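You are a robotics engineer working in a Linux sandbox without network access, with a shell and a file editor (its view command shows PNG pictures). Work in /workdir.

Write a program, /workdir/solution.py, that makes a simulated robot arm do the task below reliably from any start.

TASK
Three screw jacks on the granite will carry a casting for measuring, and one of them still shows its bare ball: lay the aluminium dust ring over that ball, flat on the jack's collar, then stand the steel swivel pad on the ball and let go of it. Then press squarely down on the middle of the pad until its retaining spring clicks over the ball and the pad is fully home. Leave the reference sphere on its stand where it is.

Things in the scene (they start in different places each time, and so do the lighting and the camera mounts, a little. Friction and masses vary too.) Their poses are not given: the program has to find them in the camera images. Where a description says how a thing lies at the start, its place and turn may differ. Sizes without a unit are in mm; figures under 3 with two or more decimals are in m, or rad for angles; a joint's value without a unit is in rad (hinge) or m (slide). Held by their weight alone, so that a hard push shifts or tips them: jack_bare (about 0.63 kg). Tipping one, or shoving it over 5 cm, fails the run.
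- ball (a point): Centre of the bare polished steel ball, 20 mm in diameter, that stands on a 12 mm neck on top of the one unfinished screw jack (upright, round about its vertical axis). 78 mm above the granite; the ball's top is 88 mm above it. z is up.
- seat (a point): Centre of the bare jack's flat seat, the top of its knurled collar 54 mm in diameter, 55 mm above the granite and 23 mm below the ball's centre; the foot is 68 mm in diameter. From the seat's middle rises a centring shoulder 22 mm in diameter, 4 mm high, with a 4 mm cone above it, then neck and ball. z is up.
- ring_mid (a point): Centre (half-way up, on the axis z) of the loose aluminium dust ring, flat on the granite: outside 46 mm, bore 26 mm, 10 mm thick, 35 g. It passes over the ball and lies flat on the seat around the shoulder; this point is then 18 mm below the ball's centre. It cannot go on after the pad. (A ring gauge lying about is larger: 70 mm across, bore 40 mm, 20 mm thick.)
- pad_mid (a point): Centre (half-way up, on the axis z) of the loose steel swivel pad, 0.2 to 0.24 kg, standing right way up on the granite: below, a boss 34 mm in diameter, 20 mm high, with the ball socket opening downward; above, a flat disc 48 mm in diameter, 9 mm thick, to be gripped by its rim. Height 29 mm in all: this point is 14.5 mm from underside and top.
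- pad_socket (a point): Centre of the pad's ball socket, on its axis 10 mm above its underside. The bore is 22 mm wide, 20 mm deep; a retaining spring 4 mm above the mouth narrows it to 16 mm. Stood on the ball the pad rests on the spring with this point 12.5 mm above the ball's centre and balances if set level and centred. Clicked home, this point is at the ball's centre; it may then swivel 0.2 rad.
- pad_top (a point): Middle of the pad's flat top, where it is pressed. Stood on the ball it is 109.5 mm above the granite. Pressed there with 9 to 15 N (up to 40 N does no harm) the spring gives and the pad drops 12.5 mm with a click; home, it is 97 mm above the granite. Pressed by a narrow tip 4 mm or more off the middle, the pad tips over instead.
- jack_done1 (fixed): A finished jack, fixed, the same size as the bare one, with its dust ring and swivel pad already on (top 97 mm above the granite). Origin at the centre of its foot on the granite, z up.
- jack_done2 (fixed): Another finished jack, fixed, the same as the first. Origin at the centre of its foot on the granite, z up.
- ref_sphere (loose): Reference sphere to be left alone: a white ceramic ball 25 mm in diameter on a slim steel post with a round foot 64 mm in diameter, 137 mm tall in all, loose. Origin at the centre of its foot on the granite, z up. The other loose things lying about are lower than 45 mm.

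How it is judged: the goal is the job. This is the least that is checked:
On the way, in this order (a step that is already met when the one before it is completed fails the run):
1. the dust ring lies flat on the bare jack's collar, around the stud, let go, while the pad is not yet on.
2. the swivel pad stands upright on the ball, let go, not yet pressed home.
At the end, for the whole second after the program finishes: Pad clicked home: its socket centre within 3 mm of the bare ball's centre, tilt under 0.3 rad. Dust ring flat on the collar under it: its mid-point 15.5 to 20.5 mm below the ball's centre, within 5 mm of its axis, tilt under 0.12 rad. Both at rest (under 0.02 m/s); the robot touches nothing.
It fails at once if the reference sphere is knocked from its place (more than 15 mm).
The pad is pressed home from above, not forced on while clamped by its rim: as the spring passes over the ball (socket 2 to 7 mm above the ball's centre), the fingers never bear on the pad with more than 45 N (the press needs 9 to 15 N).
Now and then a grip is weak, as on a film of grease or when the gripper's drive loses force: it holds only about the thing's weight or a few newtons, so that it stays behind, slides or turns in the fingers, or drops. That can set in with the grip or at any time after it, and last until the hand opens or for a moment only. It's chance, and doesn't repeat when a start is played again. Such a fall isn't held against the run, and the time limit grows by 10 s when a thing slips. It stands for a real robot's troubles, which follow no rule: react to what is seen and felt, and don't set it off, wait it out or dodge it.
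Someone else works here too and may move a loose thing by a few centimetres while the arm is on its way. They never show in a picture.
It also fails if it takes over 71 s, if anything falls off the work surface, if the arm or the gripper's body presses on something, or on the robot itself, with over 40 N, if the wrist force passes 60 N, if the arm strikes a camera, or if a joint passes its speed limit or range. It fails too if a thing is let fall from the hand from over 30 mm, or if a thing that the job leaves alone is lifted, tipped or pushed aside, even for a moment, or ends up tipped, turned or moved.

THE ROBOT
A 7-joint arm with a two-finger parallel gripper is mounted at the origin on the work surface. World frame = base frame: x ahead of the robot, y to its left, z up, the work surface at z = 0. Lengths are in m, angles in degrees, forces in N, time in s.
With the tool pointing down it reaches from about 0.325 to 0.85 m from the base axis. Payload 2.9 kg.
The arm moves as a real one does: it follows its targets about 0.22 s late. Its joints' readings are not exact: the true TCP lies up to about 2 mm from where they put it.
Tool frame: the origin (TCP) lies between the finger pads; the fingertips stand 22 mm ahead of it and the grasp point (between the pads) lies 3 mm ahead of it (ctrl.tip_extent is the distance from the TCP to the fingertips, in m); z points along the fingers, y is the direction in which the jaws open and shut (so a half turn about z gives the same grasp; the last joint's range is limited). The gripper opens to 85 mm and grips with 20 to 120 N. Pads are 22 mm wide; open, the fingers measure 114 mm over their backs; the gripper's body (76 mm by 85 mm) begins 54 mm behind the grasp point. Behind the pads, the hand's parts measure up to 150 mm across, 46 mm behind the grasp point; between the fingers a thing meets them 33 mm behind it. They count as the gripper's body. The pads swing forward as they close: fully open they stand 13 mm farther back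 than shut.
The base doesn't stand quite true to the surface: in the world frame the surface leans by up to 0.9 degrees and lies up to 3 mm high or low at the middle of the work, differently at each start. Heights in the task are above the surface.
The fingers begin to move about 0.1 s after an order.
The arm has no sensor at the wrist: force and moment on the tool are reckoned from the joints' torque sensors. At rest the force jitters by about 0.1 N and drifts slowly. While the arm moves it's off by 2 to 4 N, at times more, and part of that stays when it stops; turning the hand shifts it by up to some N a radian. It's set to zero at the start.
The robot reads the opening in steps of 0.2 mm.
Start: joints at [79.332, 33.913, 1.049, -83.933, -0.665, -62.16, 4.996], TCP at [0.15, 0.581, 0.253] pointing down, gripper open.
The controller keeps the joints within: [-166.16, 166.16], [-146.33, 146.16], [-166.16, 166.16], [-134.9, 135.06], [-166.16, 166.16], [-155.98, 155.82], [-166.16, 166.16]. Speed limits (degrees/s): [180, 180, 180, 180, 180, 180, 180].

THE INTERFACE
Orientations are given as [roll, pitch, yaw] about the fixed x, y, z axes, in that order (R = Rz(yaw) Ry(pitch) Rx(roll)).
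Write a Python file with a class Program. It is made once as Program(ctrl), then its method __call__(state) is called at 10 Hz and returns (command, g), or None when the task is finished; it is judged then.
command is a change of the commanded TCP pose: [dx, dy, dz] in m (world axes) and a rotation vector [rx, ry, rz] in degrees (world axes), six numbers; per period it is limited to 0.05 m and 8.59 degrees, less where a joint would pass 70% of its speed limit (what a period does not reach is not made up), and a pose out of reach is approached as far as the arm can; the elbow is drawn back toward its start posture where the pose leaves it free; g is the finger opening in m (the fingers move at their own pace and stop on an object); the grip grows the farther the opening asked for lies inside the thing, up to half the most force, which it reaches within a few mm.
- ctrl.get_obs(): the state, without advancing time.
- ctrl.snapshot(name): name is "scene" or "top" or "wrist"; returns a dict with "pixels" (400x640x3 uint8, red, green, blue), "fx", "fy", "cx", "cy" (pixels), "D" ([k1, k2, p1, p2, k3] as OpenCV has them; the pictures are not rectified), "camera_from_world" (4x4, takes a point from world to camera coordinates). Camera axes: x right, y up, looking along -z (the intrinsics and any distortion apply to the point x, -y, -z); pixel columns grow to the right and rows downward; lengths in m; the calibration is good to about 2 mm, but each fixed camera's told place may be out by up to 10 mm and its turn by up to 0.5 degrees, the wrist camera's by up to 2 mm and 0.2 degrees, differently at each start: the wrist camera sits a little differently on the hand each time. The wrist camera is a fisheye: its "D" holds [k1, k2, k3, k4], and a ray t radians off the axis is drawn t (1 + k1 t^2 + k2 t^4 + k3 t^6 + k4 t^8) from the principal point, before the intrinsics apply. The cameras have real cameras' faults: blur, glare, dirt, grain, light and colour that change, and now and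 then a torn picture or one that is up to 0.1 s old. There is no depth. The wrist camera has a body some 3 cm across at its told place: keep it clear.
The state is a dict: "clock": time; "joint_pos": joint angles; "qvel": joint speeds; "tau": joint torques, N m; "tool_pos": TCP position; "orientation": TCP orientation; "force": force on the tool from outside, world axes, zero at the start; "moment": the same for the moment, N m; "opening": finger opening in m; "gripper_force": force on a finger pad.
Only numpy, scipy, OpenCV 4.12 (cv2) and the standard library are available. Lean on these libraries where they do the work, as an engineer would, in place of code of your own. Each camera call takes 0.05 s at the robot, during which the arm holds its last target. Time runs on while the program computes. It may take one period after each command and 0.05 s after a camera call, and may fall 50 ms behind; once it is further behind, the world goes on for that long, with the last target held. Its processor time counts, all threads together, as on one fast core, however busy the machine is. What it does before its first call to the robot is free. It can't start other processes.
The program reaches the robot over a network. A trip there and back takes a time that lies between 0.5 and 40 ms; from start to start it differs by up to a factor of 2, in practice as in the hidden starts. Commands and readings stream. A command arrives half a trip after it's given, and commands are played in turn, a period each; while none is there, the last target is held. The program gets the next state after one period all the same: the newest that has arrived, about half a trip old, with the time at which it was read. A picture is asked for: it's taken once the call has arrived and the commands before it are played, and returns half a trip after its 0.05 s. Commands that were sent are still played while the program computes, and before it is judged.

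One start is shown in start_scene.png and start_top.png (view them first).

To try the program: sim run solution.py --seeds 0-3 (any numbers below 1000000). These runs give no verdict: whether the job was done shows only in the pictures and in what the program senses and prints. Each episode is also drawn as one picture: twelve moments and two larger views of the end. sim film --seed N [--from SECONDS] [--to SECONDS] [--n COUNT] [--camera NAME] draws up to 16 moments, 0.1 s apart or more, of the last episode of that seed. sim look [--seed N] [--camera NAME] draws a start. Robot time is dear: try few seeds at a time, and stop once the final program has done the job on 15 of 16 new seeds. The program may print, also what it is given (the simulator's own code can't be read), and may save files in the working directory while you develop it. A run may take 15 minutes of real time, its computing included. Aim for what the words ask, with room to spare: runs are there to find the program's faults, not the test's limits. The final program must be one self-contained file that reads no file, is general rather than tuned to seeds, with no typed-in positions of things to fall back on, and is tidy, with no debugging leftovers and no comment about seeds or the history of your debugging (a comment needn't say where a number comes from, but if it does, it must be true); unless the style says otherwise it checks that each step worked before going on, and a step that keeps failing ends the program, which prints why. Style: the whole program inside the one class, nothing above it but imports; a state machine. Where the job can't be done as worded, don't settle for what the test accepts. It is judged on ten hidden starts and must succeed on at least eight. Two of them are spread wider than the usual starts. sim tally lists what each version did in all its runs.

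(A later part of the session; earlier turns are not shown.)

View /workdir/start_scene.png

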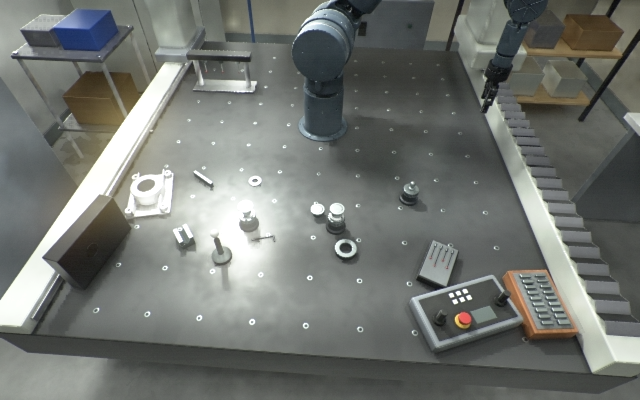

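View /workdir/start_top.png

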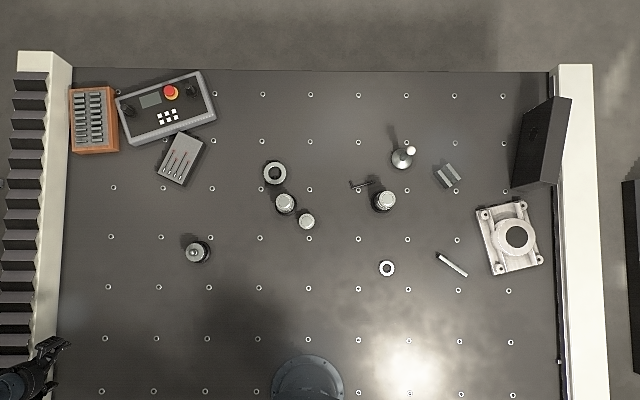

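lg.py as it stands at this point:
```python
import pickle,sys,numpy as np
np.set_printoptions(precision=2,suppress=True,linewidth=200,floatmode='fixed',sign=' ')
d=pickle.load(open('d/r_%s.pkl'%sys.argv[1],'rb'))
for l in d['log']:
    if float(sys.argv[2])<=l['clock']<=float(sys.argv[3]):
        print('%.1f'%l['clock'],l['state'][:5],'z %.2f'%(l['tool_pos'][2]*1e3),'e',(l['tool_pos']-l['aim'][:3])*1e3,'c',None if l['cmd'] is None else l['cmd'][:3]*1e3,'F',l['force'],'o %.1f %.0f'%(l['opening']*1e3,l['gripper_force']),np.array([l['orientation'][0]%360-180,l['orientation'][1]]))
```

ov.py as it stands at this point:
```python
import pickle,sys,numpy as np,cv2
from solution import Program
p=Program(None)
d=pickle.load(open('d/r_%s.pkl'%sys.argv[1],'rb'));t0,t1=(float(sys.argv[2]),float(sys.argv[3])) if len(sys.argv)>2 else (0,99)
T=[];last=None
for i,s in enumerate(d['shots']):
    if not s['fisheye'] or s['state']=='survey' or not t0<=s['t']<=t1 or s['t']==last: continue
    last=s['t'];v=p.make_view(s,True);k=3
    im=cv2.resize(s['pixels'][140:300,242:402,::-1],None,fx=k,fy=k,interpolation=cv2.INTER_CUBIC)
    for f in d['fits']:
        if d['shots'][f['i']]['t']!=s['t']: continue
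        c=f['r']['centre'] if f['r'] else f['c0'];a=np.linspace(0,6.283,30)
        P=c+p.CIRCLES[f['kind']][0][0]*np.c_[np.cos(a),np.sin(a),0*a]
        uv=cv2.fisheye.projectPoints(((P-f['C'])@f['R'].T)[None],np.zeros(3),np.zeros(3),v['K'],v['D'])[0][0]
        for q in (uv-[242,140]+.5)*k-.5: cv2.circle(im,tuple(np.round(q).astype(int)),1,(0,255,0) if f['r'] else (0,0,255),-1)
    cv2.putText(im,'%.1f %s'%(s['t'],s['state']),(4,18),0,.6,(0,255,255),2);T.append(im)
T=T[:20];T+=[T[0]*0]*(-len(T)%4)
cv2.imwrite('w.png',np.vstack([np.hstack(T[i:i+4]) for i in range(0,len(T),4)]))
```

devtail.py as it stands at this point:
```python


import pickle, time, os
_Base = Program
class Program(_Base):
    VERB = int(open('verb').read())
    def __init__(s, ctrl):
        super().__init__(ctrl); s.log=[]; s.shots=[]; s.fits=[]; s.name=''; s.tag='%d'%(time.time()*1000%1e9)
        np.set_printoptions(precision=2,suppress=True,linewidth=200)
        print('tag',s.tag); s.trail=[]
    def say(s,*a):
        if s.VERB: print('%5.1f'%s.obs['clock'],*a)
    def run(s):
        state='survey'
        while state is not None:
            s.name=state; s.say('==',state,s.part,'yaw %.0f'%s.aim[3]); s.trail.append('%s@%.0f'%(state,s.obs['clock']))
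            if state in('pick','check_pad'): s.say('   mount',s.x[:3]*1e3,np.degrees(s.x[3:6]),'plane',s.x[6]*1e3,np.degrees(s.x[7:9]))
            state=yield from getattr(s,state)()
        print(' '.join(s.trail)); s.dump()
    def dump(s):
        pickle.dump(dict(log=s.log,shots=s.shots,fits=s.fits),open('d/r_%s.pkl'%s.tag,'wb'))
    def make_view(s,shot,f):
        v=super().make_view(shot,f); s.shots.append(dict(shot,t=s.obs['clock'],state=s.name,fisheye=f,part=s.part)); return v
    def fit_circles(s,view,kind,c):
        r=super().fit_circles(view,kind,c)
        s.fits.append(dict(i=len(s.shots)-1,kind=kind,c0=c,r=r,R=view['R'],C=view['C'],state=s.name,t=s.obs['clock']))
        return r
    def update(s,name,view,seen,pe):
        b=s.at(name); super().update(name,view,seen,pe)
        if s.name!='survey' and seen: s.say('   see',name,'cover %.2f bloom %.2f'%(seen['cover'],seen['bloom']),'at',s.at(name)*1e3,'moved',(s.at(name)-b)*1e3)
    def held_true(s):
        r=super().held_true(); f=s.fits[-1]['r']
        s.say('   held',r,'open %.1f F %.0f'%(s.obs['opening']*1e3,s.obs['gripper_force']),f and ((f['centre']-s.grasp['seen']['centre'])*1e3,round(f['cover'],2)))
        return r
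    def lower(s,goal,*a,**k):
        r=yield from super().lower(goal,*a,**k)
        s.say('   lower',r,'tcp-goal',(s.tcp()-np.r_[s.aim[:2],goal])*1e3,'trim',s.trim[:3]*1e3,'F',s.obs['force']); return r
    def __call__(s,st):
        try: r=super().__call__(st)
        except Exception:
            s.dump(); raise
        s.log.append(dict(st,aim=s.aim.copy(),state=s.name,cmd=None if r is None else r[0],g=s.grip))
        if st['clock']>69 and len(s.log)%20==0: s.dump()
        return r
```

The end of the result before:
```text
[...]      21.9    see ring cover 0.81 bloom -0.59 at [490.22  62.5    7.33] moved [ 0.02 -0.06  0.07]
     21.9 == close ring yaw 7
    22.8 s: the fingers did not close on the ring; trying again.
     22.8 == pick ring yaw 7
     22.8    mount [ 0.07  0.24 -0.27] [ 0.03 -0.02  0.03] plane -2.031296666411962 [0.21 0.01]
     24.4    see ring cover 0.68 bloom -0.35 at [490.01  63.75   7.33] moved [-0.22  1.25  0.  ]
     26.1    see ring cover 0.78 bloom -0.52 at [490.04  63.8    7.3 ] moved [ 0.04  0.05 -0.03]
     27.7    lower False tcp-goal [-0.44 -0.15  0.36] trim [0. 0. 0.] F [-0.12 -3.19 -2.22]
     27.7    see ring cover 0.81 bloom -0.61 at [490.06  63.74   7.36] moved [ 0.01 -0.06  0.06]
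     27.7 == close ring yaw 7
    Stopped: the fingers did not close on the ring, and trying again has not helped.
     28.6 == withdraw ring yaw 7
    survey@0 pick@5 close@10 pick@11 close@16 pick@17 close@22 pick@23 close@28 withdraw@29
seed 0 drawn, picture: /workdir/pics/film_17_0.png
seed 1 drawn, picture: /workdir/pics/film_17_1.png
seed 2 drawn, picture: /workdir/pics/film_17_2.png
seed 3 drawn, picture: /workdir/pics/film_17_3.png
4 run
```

```bash
cd /workdir; sed -i "s/s.tag='%d'%(time.time()\*1000%1e9)/s.tag=os.urandom(3).hex()/" devtail.py; python3 lg.py 214848728 10.2 11.5; python3 lg.py 214848648 9.6 11.5; python3 lg.py 214848648 18.3 19.8;python3 lg.py 214848648 33.5 41; python3 ov.py 214848648; cp w.png w2.png;  python3 ov.py 214848728 0 12
```

View /workdir/w2.png

View /workdir/w.png

```text
10.2 pick z 21.79 e [-0.25 -0.15  2.14] c [ 0.00  0.00  0.00] F [-0.23 -2.49 -0.97] o 64.0 0 [ 0.01 -0.17]
10.3 pick z 20.66 e [-0.50 -0.20  1.01] c [ 0.00  0.00  0.00] F [-0.36 -2.93 -1.46] o 64.0 0 [ 0.01 -0.13]
10.4 close z 20.04 e [-0.68 -0.19  0.39] c [ 0.00  0.00  0.00] F [-0.81 -2.01 -2.39] o 64.0 0 [ 0.01 -0.11]
10.6 close z 19.76 e [-0.76 -0.09  0.11] c [ 0.00  0.00  0.00] F [-1.50 -1.85 -1.48] o 64.0 0 [ 0.03 -0.11]
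10.7 close z 19.69 e [-0.74 -0.05  0.04] c [ 0.00  0.00  0.00] F [-0.97 -2.18 -1.89] o 52.1 0 [ 0.04 -0.12]
10.8 close z 20.40 e [-0.07 -0.03  0.75] c [ 0.00  0.00  0.00] F [-1.27 -1.47  1.61] o 42.7 61 [ 0.03 -0.23]
10.9 close z 20.27 e [-0.09 -0.04  0.62] c [ 0.00  0.00  0.00] F [-2.01 -0.44 18.37] o 42.7 62 [ 0.03 -0.20]
11.0 close z 20.26 e [-0.08 -0.04  0.61] c [ 0.00  0.00  0.00] F [-1.77 -0.16 18.19] o 42.7 62 [ 0.03 -0.20]
11.1 close z 19.14 e [-1.43  0.13 -0.51] c [ 0.00  0.00  0.00] F [ 0.08 -1.61 -1.47] o 54.7 0 [ 0.08 -0.05]
11.2 close z 19.71 e [-0.70  0.32  0.06] c [ 0.00  0.00  0.00] F [-0.06 -2.25 -1.37] o 64.0 0 [ 0.09 -0.15]
11.3 pick z 19.51 e [-0.86  0.15 -1.14] c [ 0.00  0.00  1.00] F [ 0.42 -1.56 -2.92] o 64.0 0 [ 0.08 -0.13]
11.4 pick z 18.86 e [-1.51  0.18 -3.29] c [ 0.00  0.00  1.50] F [-0.95 -1.58 -3.23] o 64.0 0 [ 0.08 -0.03]
9.6 pick z 22.52 e [ 0.14 -0.06  1.43] c [ 0.00  0.00  0.00] F [ 4.17 -6.01 -0.01] o 64.0 0 [ 0.40 -0.16]
9.7 pick z 21.78 e [ 0.03 -0.04  0.68] c [ 0.00  0.00  0.00] F [ 4.15 -7.68 -0.07] o 64.0 0 [ 0.41 -0.15]
9.8 close z 21.53 e [ 0.05 -0.06  0.44] c [ 0.00  0.00  0.00] F [ 4.29 -7.64  0.34] o 64.0 0 [ 0.40 -0.15]
10.1 close z 21.48 e [ 0.12 -0.08  0.39] c [ 0.00  0.00  0.00] F [ 4.14 -7.61  1.04] o 64.0 0 [ 0.40 -0.17]
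10.2 close z 21.35 e [ 0.06 -0.08  0.26] c [ 0.00  0.00  0.00] F [ 4.62 -7.21  1.23] o 53.3 0 [ 0.40 -0.16]
10.3 close z 21.94 e [ 0.33 -0.31  0.85] c [ 0.00  0.00  0.00] F [ 5.28 -6.50  6.07] o 43.3 60 [ 0.37 -0.22]
10.4 close z 21.83 e [ 0.34 -0.32 -0.26] c [ 0.00  0.00  1.00] F [ 3.57 -4.73 20.64] o 43.3 61 [ 0.38 -0.19]
10.5 close z 21.82 e [ 0.34 -0.33 -1.78] c [ 0.00  0.00  1.50] F [ 3.64 -3.12 21.17] o 43.3 61 [ 0.38 -0.19]
10.6 close z 21.81 e [ 0.34 -0.33 -3.78] c [ 0.00  0.00  2.00] F [ 3.52 -3.33 21.72] o 43.3 61 [ 0.38 -0.19]
10.7 close z 21.81 e [ 0.34 -0.33 -6.70] c [ 0.00  0.00  2.92] F [ 3.68 -3.40 21.87] o 43.3 61 [ 0.38 -0.19]
10.8 close z 21.81 e [  0.34  -0.33 -12.53] c [ 0.00  0.00  5.83] F [ 3.62 -3.31 21.79] o 43.3 61 [ 0.38 -0.19]
10.9 close z 21.81 e [  0.34  -0.33 -18.36] c [ 0.00  0.00  5.83] F [ 3.68 -3.21 21.79] o 43.3 61 [ 0.38 -0.19]
11.0 close z 22.17 e [  0.23  -0.10 -20.92] c [ 0.00  0.00  2.92] F [ 4.79 -6.33 -1.20] o 43.2 61 [ 0.41 -0.20]
11.1 close z 26.45 e [ -1.27   0.73 -16.64] c [ 0.00  0.00  0.00] F [ 3.03 -6.55 -3.09] o 43.2 61 [ 0.56  0.05]
11.2 close z 34.00 e [-1.55  0.10 -9.10] c [ 0.00  0.00  0.00] F [ 2.85 -6.00 -3.00] o 43.2 61 [ 0.49 -0.01]
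11.3 close z 39.71 e [-0.42  0.24 -3.38] c [ 0.00  0.00  0.00] F [ 4.31 -6.00 -2.13] o 43.2 61 [ 0.41 -0.21]
11.4 carry z 42.00 e [-0.22  0.34 -7.11] c [ 0.00  0.00  6.01] F [ 4.00 -5.44 -1.92] o 43.2 61 [ 0.35 -0.20]
18.4 lay_r z 84.85 e [ 0.15  0.01  2.12] c [ 0.00  0.00 -0.50] F [ 3.55 -4.97 -0.65] o 43.2 61 [ 0.38 -0.17]
18.5 lay_r z 84.29 e [ 0.15  0.01  2.06] c [ 0.00  0.00 -0.50] F [ 4.43 -4.68  0.45] o 43.2 61 [ 0.38 -0.17]
18.6 lay_r z 83.73 e [ 0.12 -0.01  1.99] c [ 0.00  0.00 -0.50] F [ 4.44 -3.94  0.87] o 43.2 61 [ 0.38 -0.17]
18.7 lay_r z 83.18 e [ 0.11 -0.03  1.94] c [ 0.00  0.00 -0.50] F [ 3.48 -3.21 -0.49] o 43.2 61 [ 0.38 -0.16]
18.8 lay_r z 82.65 e [ 0.10 -0.04  1.92] c [ 0.00  0.00 -0.50] F [ 3.32 -3.04 -0.80] o 43.2 61 [ 0.38 -0.16]
18.9 lay_r z 82.14 e [ 0.09 -0.05  1.90] c [ 0.00  0.00 -0.50] F [ 3.91 -3.99 -0.43] o 43.2 61 [ 0.38 -0.16]
19.0 lay_r z 81.63 e [ 0.09 -0.05  1.90] c [ 0.00  0.00 -0.50] F [ 4.89 -4.42 -0.57] o 43.2 61 [ 0.38 -0.16]
19.1 lay_r z 81.14 e [ 0.07 -0.06  1.90] c [ 0.00  0.00 -0.50] F [ 4.34 -4.75  2.54] o 43.2 61 [ 0.38 -0.15]
19.2 lay_r z 81.06 e [ 0.09 -0.06 -0.20] c [ 0.00  0.00  2.03] F [ 2.49 -4.64  9.89] o 43.2 62 [ 0.37 -0.15]
19.3 lay_r z 81.01 e [ 0.10 -0.06 -0.25] c [ 0.00  0.00  0.00] F [ 1.00 -4.82 15.46] o 43.2 62 [ 0.38 -0.15]
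19.4 lay_r z 80.08 e [-0.33 -0.30 -1.19] c [ 0.00  0.00  0.00] F [ 1.88 -5.26 -2.28] o 54.0 0 [ 0.36 -0.08]
19.5 lay_r z 80.69 e [ 0.19  0.18 -0.57] c [ 0.00  0.00  0.00] F [ 4.46 -3.03 -0.33] o 64.0 0 [ 0.40 -0.18]
19.6 pick z 80.42 e [ 0.00 -0.08 -1.84] c [ 0.00  0.00  1.00] F [ 5.38 -2.26 -0.17] o 64.0 0 [ 0.38 -0.14]
19.7 pick z 80.41 e [-0.10 -0.03 -3.35] c [ 0.00  0.00  1.50] F [ 4.38 -1.33  0.48] o 64.0 0 [ 0.38 -0.13]
19.8 pick z 80.54 e [ 0.05 -0.03 -5.23] c [ 0.00  0.00  2.00] F [ 4.46 -1.90  0.70] o 64.0 0 [ 0.39 -0.15]
33.6 stand z 119.58 e [ 0.47  0.38  1.83] c [ 0.00  0.00  0.00] F [ 2.06 -0.81 -2.76] o 45.8 62 [ 0.35 -0.41]
33.7 stand z 119.06 e [ 0.38  0.26  1.72] c [ 0.00  0.00 -0.40] F [ 2.84 -0.92 -2.61] o 45.8 62 [ 0.34 -0.38]
33.8 stand z 118.59 e [ 0.26  0.12  1.64] c [ 0.00  0.00 -0.40] F [ 2.38 -0.44 -2.35] o 45.8 62 [ 0.33 -0.34]
33.9 stand z 118.12 e [ 0.16  0.01  1.57] c [ 0.00  0.00 -0.40] F [ 2.31 -1.39 -1.15] o 45.8 62 [ 0.33 -0.30]
34.0 stand z 117.64 e [ 0.10 -0.07  1.49] c [ 0.00  0.00 -0.40] F [ 2.26 -2.05 -2.06] o 45.8 62 [ 0.32 -0.28]
34.1 stand z 117.16 e [ 0.05 -0.12  1.41] c [ 0.00  0.00 -0.40] F [ 2.53 -1.21 -1.81] o 45.8 62 [ 0.32 -0.27]
34.2 stand z 116.70 e [ 0.02 -0.15  1.35] c [ 0.00  0.00 -0.40] F [ 2.56 -0.92 -1.37] o 45.8 62 [ 0.32 -0.26]
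34.3 stand z 116.25 e [ 0.01 -0.17  1.30] c [ 0.00  0.00 -0.40] F [ 2.66 -1.39 -1.62] o 45.8 62 [ 0.32 -0.25]
34.4 stand z 115.82 e [-0.00 -0.19  1.27] c [ 0.00  0.00 -0.40] F [ 3.55 -2.11 -1.89] o 45.8 62 [ 0.32 -0.25]
34.5 stand z 115.40 e [-0.00 -0.20  1.25] c [ 0.00  0.00 -0.40] F [ 3.24 -2.15 -1.01] o 45.8 62 [ 0.31 -0.25]
34.6 stand z 115.05 e [ 0.10 -0.26  1.30] c [ 0.00  0.00 -0.40] F [ 3.47 -1.95  0.03] o 45.8 62 [ 0.31 -0.25]
34.7 stand z 114.73 e [ 0.21 -0.29 -0.20] c [ 0.00  0.00  1.18] F [ 3.30 -1.18  2.60] o 45.8 62 [ 0.30 -0.26]
34.8 stand z 114.48 e [ 0.29 -0.25 -0.45] c [ 0.00  0.00  0.00] F [ 3.35 -2.00  4.30] o 45.8 62 [ 0.30 -0.27]
34.9 stand z 113.92 e [-0.14 -0.24 -1.02] c [ 0.00  0.00  0.00] F [ 3.11 -1.16  0.33] o 56.4 0 [ 0.32 -0.21]
35.0 stand z 113.80 e [-0.20 -0.27 -1.14] c [ 0.00  0.00  0.00] F [ 3.44 -1.03  0.09] o 70.7 0 [ 0.31 -0.19]
35.1 stand z 113.52 e [-0.31 -0.51 -1.42] c [ 0.00  0.00  0.00] F [ 3.35 -1.22 -0.43] o 77.9 0 [ 0.29 -0.14]
35.2 check z 113.47 e [-0.46 -0.62 -2.46] c [ 0.00  0.00  1.00] F [ 2.59 -0.76 -0.84] o 77.9 0 [ 0.30 -0.11]
35.3 check z 114.48 e [-0.09 -0.29 -2.95] c [ 0.00  0.00  1.50] F [ 2.01 -1.59 -0.72] o 77.9 0 [ 0.31 -0.21]
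35.4 check z 115.28 e [ 0.16 -0.06 -4.16] c [ 0.00  0.00  2.00] F [ 3.11 -2.21 -0.76] o 77.9 0 [ 0.32 -0.29]
35.5 check z 116.23 e [ 0.58  0.30 -7.02] c [ 0.00  0.00  3.82] F [ 2.39 -2.64 -1.55] o 77.9 0 [ 0.32 -0.39]
35.6 check z 117.61 e [  1.25   0.81 -13.28] c [ 0.00  0.00  7.64] F [ 1.65 -3.13 -0.54] o 77.9 0 [ 0.31 -0.54]
35.7 check z 119.67 e [  2.12   1.41 -22.67] c [  0.00   0.00  11.46] F [ 3.21 -1.03 -1.16] o 77.9 0 [ 0.30 -0.75]
35.8 check z 123.26 e [  0.17  -0.31 -26.72] c [ 0.00  0.00  7.64] F [ 1.90 -2.23 -1.08] o 77.9 0 [ 0.30 -0.39]
35.9 check z 129.47 e [ -2.08  -2.30 -24.33] c [ 0.00  0.00  3.82] F [ 2.82 -1.87 -0.77] o 77.9 0 [ 0.32 -0.04]
36.0 check z 138.23 e [ -2.62  -2.60 -15.57] c [ 0.00  0.00  0.00] F [ 3.05 -1.43  0.18] o 77.9 0 [ 0.37  0.02]
36.1 check z 146.99 e [-0.58 -0.44 -6.81] c [ 0.00  0.00  0.00] F [ 1.96 -0.23 -0.54] o 77.9 0 [ 0.42 -0.31]
36.2 check z 151.64 e [ 0.13  0.12 -2.15] c [ 0.00  0.00  0.00] F [ 4.47 -0.86 -0.70] o 77.9 0 [ 0.42 -0.39]
36.3 press z 152.80 e [-0.10 -0.30  0.09] c [ 0.03  0.02 -1.08] F [ 3.21 -0.44 -2.46] o 77.9 0 [ 0.39 -0.30]
36.5 press z 153.03 e [-0.19 -0.87  2.48] c [ 0.07  0.05 -2.17] F [ 1.65 -0.68 -2.17] o 77.9 0 [ 0.32 -0.19]
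36.5 press z 153.06 e [-0.17 -1.04  5.77] c [ 0.10  0.07 -3.25] F [ 2.13 -0.45 -1.84] o 67.6 0 [ 0.29 -0.19]
36.6 press z 153.11 e [-0.15 -1.19  9.06] c [ 0.10  0.07 -3.25] F [ 1.16 -0.33 -1.85] o 53.1 0 [ 0.27 -0.19]
36.8 press z 153.11 e [-0.16 -1.29 11.23] c [ 0.07  0.05 -2.17] F [ 1.03 -0.51 -1.95] o 37.7 0 [ 0.26 -0.19]
36.9 press z 152.82 e [-0.01  0.35 12.02] c [ 0.03  0.02 -1.08] F [ 2.24 -1.06  0.18] o 22.2 0 [ 0.32 -0.36]
37.0 press z 151.71 e [  1.90   4.20  10.91] c [ 0.00  0.00  0.00] F [ 2.30 -0.52  0.23] o 7.2 0 [ 0.41 -0.91]
37.0 press z 147.68 e [ 2.01  3.48  6.88] c [ 0.00  0.00  0.00] F [ 2.96 -2.42 -0.81] o 0.0 0 [ 0.40 -0.77]
37.1 press z 143.70 e [ 0.62  1.33  2.90] c [ 0.00  0.00  0.00] F [ 2.17 -1.37  0.96] o 0.0 0 [ 0.36 -0.42]
37.2 press z 142.14 e [ 0.52  0.37  1.34] c [ 0.00  0.00  0.00] F [ 3.05 -3.00  0.77] o 0.0 0 [ 0.31 -0.32]
37.4 press z 141.73 e [ 0.46  0.26  0.93] c [ 0.00  0.00  0.00] F [ 2.73 -3.14  0.53] o 0.0 0 [ 0.32 -0.32]
37.5 press z 141.47 e [ 0.35  0.12  1.67] c [ 0.00  0.00 -1.00] F [ 3.62 -2.97  1.00] o 0.0 0 [ 0.32 -0.31]
37.5 press z 141.26 e [ 0.23  0.02  2.46] c [ 0.00  0.00 -1.00] F [ 3.46 -2.89  0.85] o 0.0 0 [ 0.32 -0.29]
37.6 press z 141.01 e [ 0.22  0.04  3.21] c [ 0.00  0.00 -1.00] F [ 2.96 -3.12  0.88] o 0.0 0 [ 0.32 -0.30]
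37.8 press z 140.73 e [ 0.33  0.17  3.93] c [ 0.00  0.00 -1.00] F [ 2.79 -3.34  1.67] o 0.0 0 [ 0.33 -0.35]
37.9 press z 139.52 e [ 0.23  0.07  3.72] c [ 0.00  0.00 -1.00] F [ 2.95 -1.87  0.69] o 0.0 0 [ 0.33 -0.32]
38.0 press z 138.15 e [ 0.03 -0.10  3.35] c [ 0.00  0.00 -1.00] F [ 2.52 -0.24 -0.31] o 0.0 0 [ 0.32 -0.27]
38.0 press z 137.08 e [ 0.02 -0.14  3.28] c [ 0.00  0.00 -1.00] F [ 2.15 -0.58  0.09] o 0.0 0 [ 0.32 -0.26]
38.1 press z 136.28 e [ 0.14 -0.13  3.48] c [ 0.00  0.00 -1.00] F [ 2.72 -3.08  2.91] o 0.0 2 [ 0.31 -0.27]
38.2 press z 135.69 e [ 0.35 -0.07  3.89] c [ 0.00  0.00 -1.00] F [ 3.36 -4.07  5.95] o 0.0 3 [ 0.31 -0.30]
38.4 press z 134.89 e [ 0.48 -0.01  4.10] c [ 0.00  0.00 -1.00] F [ 3.71 -2.06  8.69] o 0.0 4 [ 0.31 -0.33]
38.5 press z 134.00 e [ 0.56  0.01  4.21] c [ 0.00  0.00 -1.00] F [ 2.79 -2.88  8.93] o 0.0 5 [ 0.30 -0.34]
38.5 press z 133.03 e [ 0.59  0.03  4.23] c [ 0.00  0.00 -1.00] F [ 2.60 -1.69  9.10] o 0.0 5 [ 0.30 -0.34]
38.6 press z 131.98 e [ 0.56  0.04  4.19] c [ 0.00  0.00 -1.00] F [ 1.53 -0.82  6.99] o 0.0 4 [ 0.31 -0.34]
38.8 press z 130.86 e [ 0.49  0.03  4.06] c [ 0.00  0.00 -1.00] F [ 3.18 -1.58  6.41] o 0.0 3 [ 0.31 -0.33]
38.9 press z 129.70 e [ 0.39  0.01  3.40] c [ 0.00  0.00 -0.50] F [ 2.47 -2.46  4.00] o 0.0 2 [ 0.31 -0.32]
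39.0 press z 128.50 e [ 0.27 -0.01  2.21] c [ 0.00  0.00  0.00] F [ 3.96  0.00  3.05] o 0.0 2 [ 0.32 -0.30]
39.0 press z 127.36 e [ 0.11 -0.04  1.06] c [ 0.00  0.00  0.00] F [ 2.43 -0.11  1.73] o 0.0 0 [ 0.32 -0.28]
39.1 press z 126.63 e [-0.13 -0.12  0.73] c [ 0.00  0.00 -0.40] F [ 2.25  1.67  0.30] o 0.0 0 [ 0.33 -0.25]
39.2 press z 126.51 e [-0.07 -0.12  1.01] c [ 0.00  0.00 -0.40] F [ 1.83  0.70  0.35] o 0.0 0 [ 0.32 -0.26]
39.4 press z 126.45 e [ 0.05 -0.05  1.35] c [ 0.00  0.00 -0.40] F [ 1.96  0.96 -0.00] o 0.0 0 [ 0.32 -0.28]
39.5 press z 126.35 e [ 0.12  0.01  1.65] c [ 0.00  0.00 -0.40] F [ 2.37  0.12  0.51] o 0.0 0 [ 0.33 -0.30]
39.5 press z 126.23 e [ 0.20  0.09  1.93] c [ 0.00  0.00 -0.40] F [ 2.34  0.70  0.23] o 0.0 0 [ 0.33 -0.33]
39.6 press z 125.85 e [ 0.26  0.11  1.95] c [ 0.00  0.00 -0.40] F [ 2.01  0.65  1.16] o 0.0 0 [ 0.33 -0.33]
39.8 press z 124.82 e [-0.04 -0.16  1.32] c [ 0.00  0.00 -0.40] F [ 2.90 -0.35  0.94] o 0.0 0 [ 0.32 -0.25]
39.9 press z 124.33 e [-0.04 -0.18  1.23] c [ 0.00  0.00 -0.40] F [ 2.81  0.39  1.06] o 0.0 0 [ 0.32 -0.24]
40.0 press z 124.10 e [ 0.04 -0.12  1.41] c [ 0.00  0.00 -0.40] F [ 2.95  0.34  0.54] o 0.0 0 [ 0.32 -0.26]
40.0 press z 123.87 e [ 0.11 -0.09  1.57] c [ 0.00  0.00 -0.40] F [ 2.87 -0.07  1.56] o 0.0 1 [ 0.32 -0.28]
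40.1 press z 123.77 e [ 0.18 -0.09  1.88] c [ 0.00  0.00 -0.40] F [ 1.51 -0.58  5.56] o 0.0 3 [ 0.32 -0.29]
40.2 press z 123.66 e [ 0.22 -0.08 -1.20] c [ 0.00  0.00  2.96] F [ 0.59 -1.43 10.07] o 0.0 5 [ 0.32 -0.29]
40.4 press z 123.57 e [ 0.25 -0.08 -2.79] c [ 0.00  0.00  1.50] F [-0.21 -1.22 13.75] o 0.0 7 [ 0.31 -0.29]
40.5 press z 123.57 e [ 0.26 -0.08 -4.79] c [ 0.00  0.00  2.00] F [-0.65 -0.84 13.76] o 0.0 7 [ 0.31 -0.29]
40.5 press z 123.57 e [ 0.28 -0.09 -9.78] c [ 0.00  0.00  4.99] F [-0.75 -0.43 13.65] o 0.0 7 [ 0.30 -0.29]
40.6 press z 123.57 e [  0.31  -0.11 -19.75] c [ 0.00  0.00  9.98] F [-1.28  0.35 14.05] o 0.0 7 [ 0.28 -0.29]
40.8 press z 123.60 e [  0.32  -0.13 -29.71] c [ 0.00  0.00  9.98] F [-1.40  0.95 12.02] o 0.0 6 [ 0.27 -0.28]
40.9 press z 125.59 e [ -1.66  -2.44 -32.71] c [ 0.00  0.00  4.99] F [ 1.70  0.23 -1.32] o 0.0 0 [ 0.23  0.14]
41.0 withd z 133.93 e [ -4.26  -4.11 -27.71] c [ 0.00  0.00  3.33] F [ 1.34 -1.94 -1.77] o 0.0 0 [ 0.29  0.53]
```

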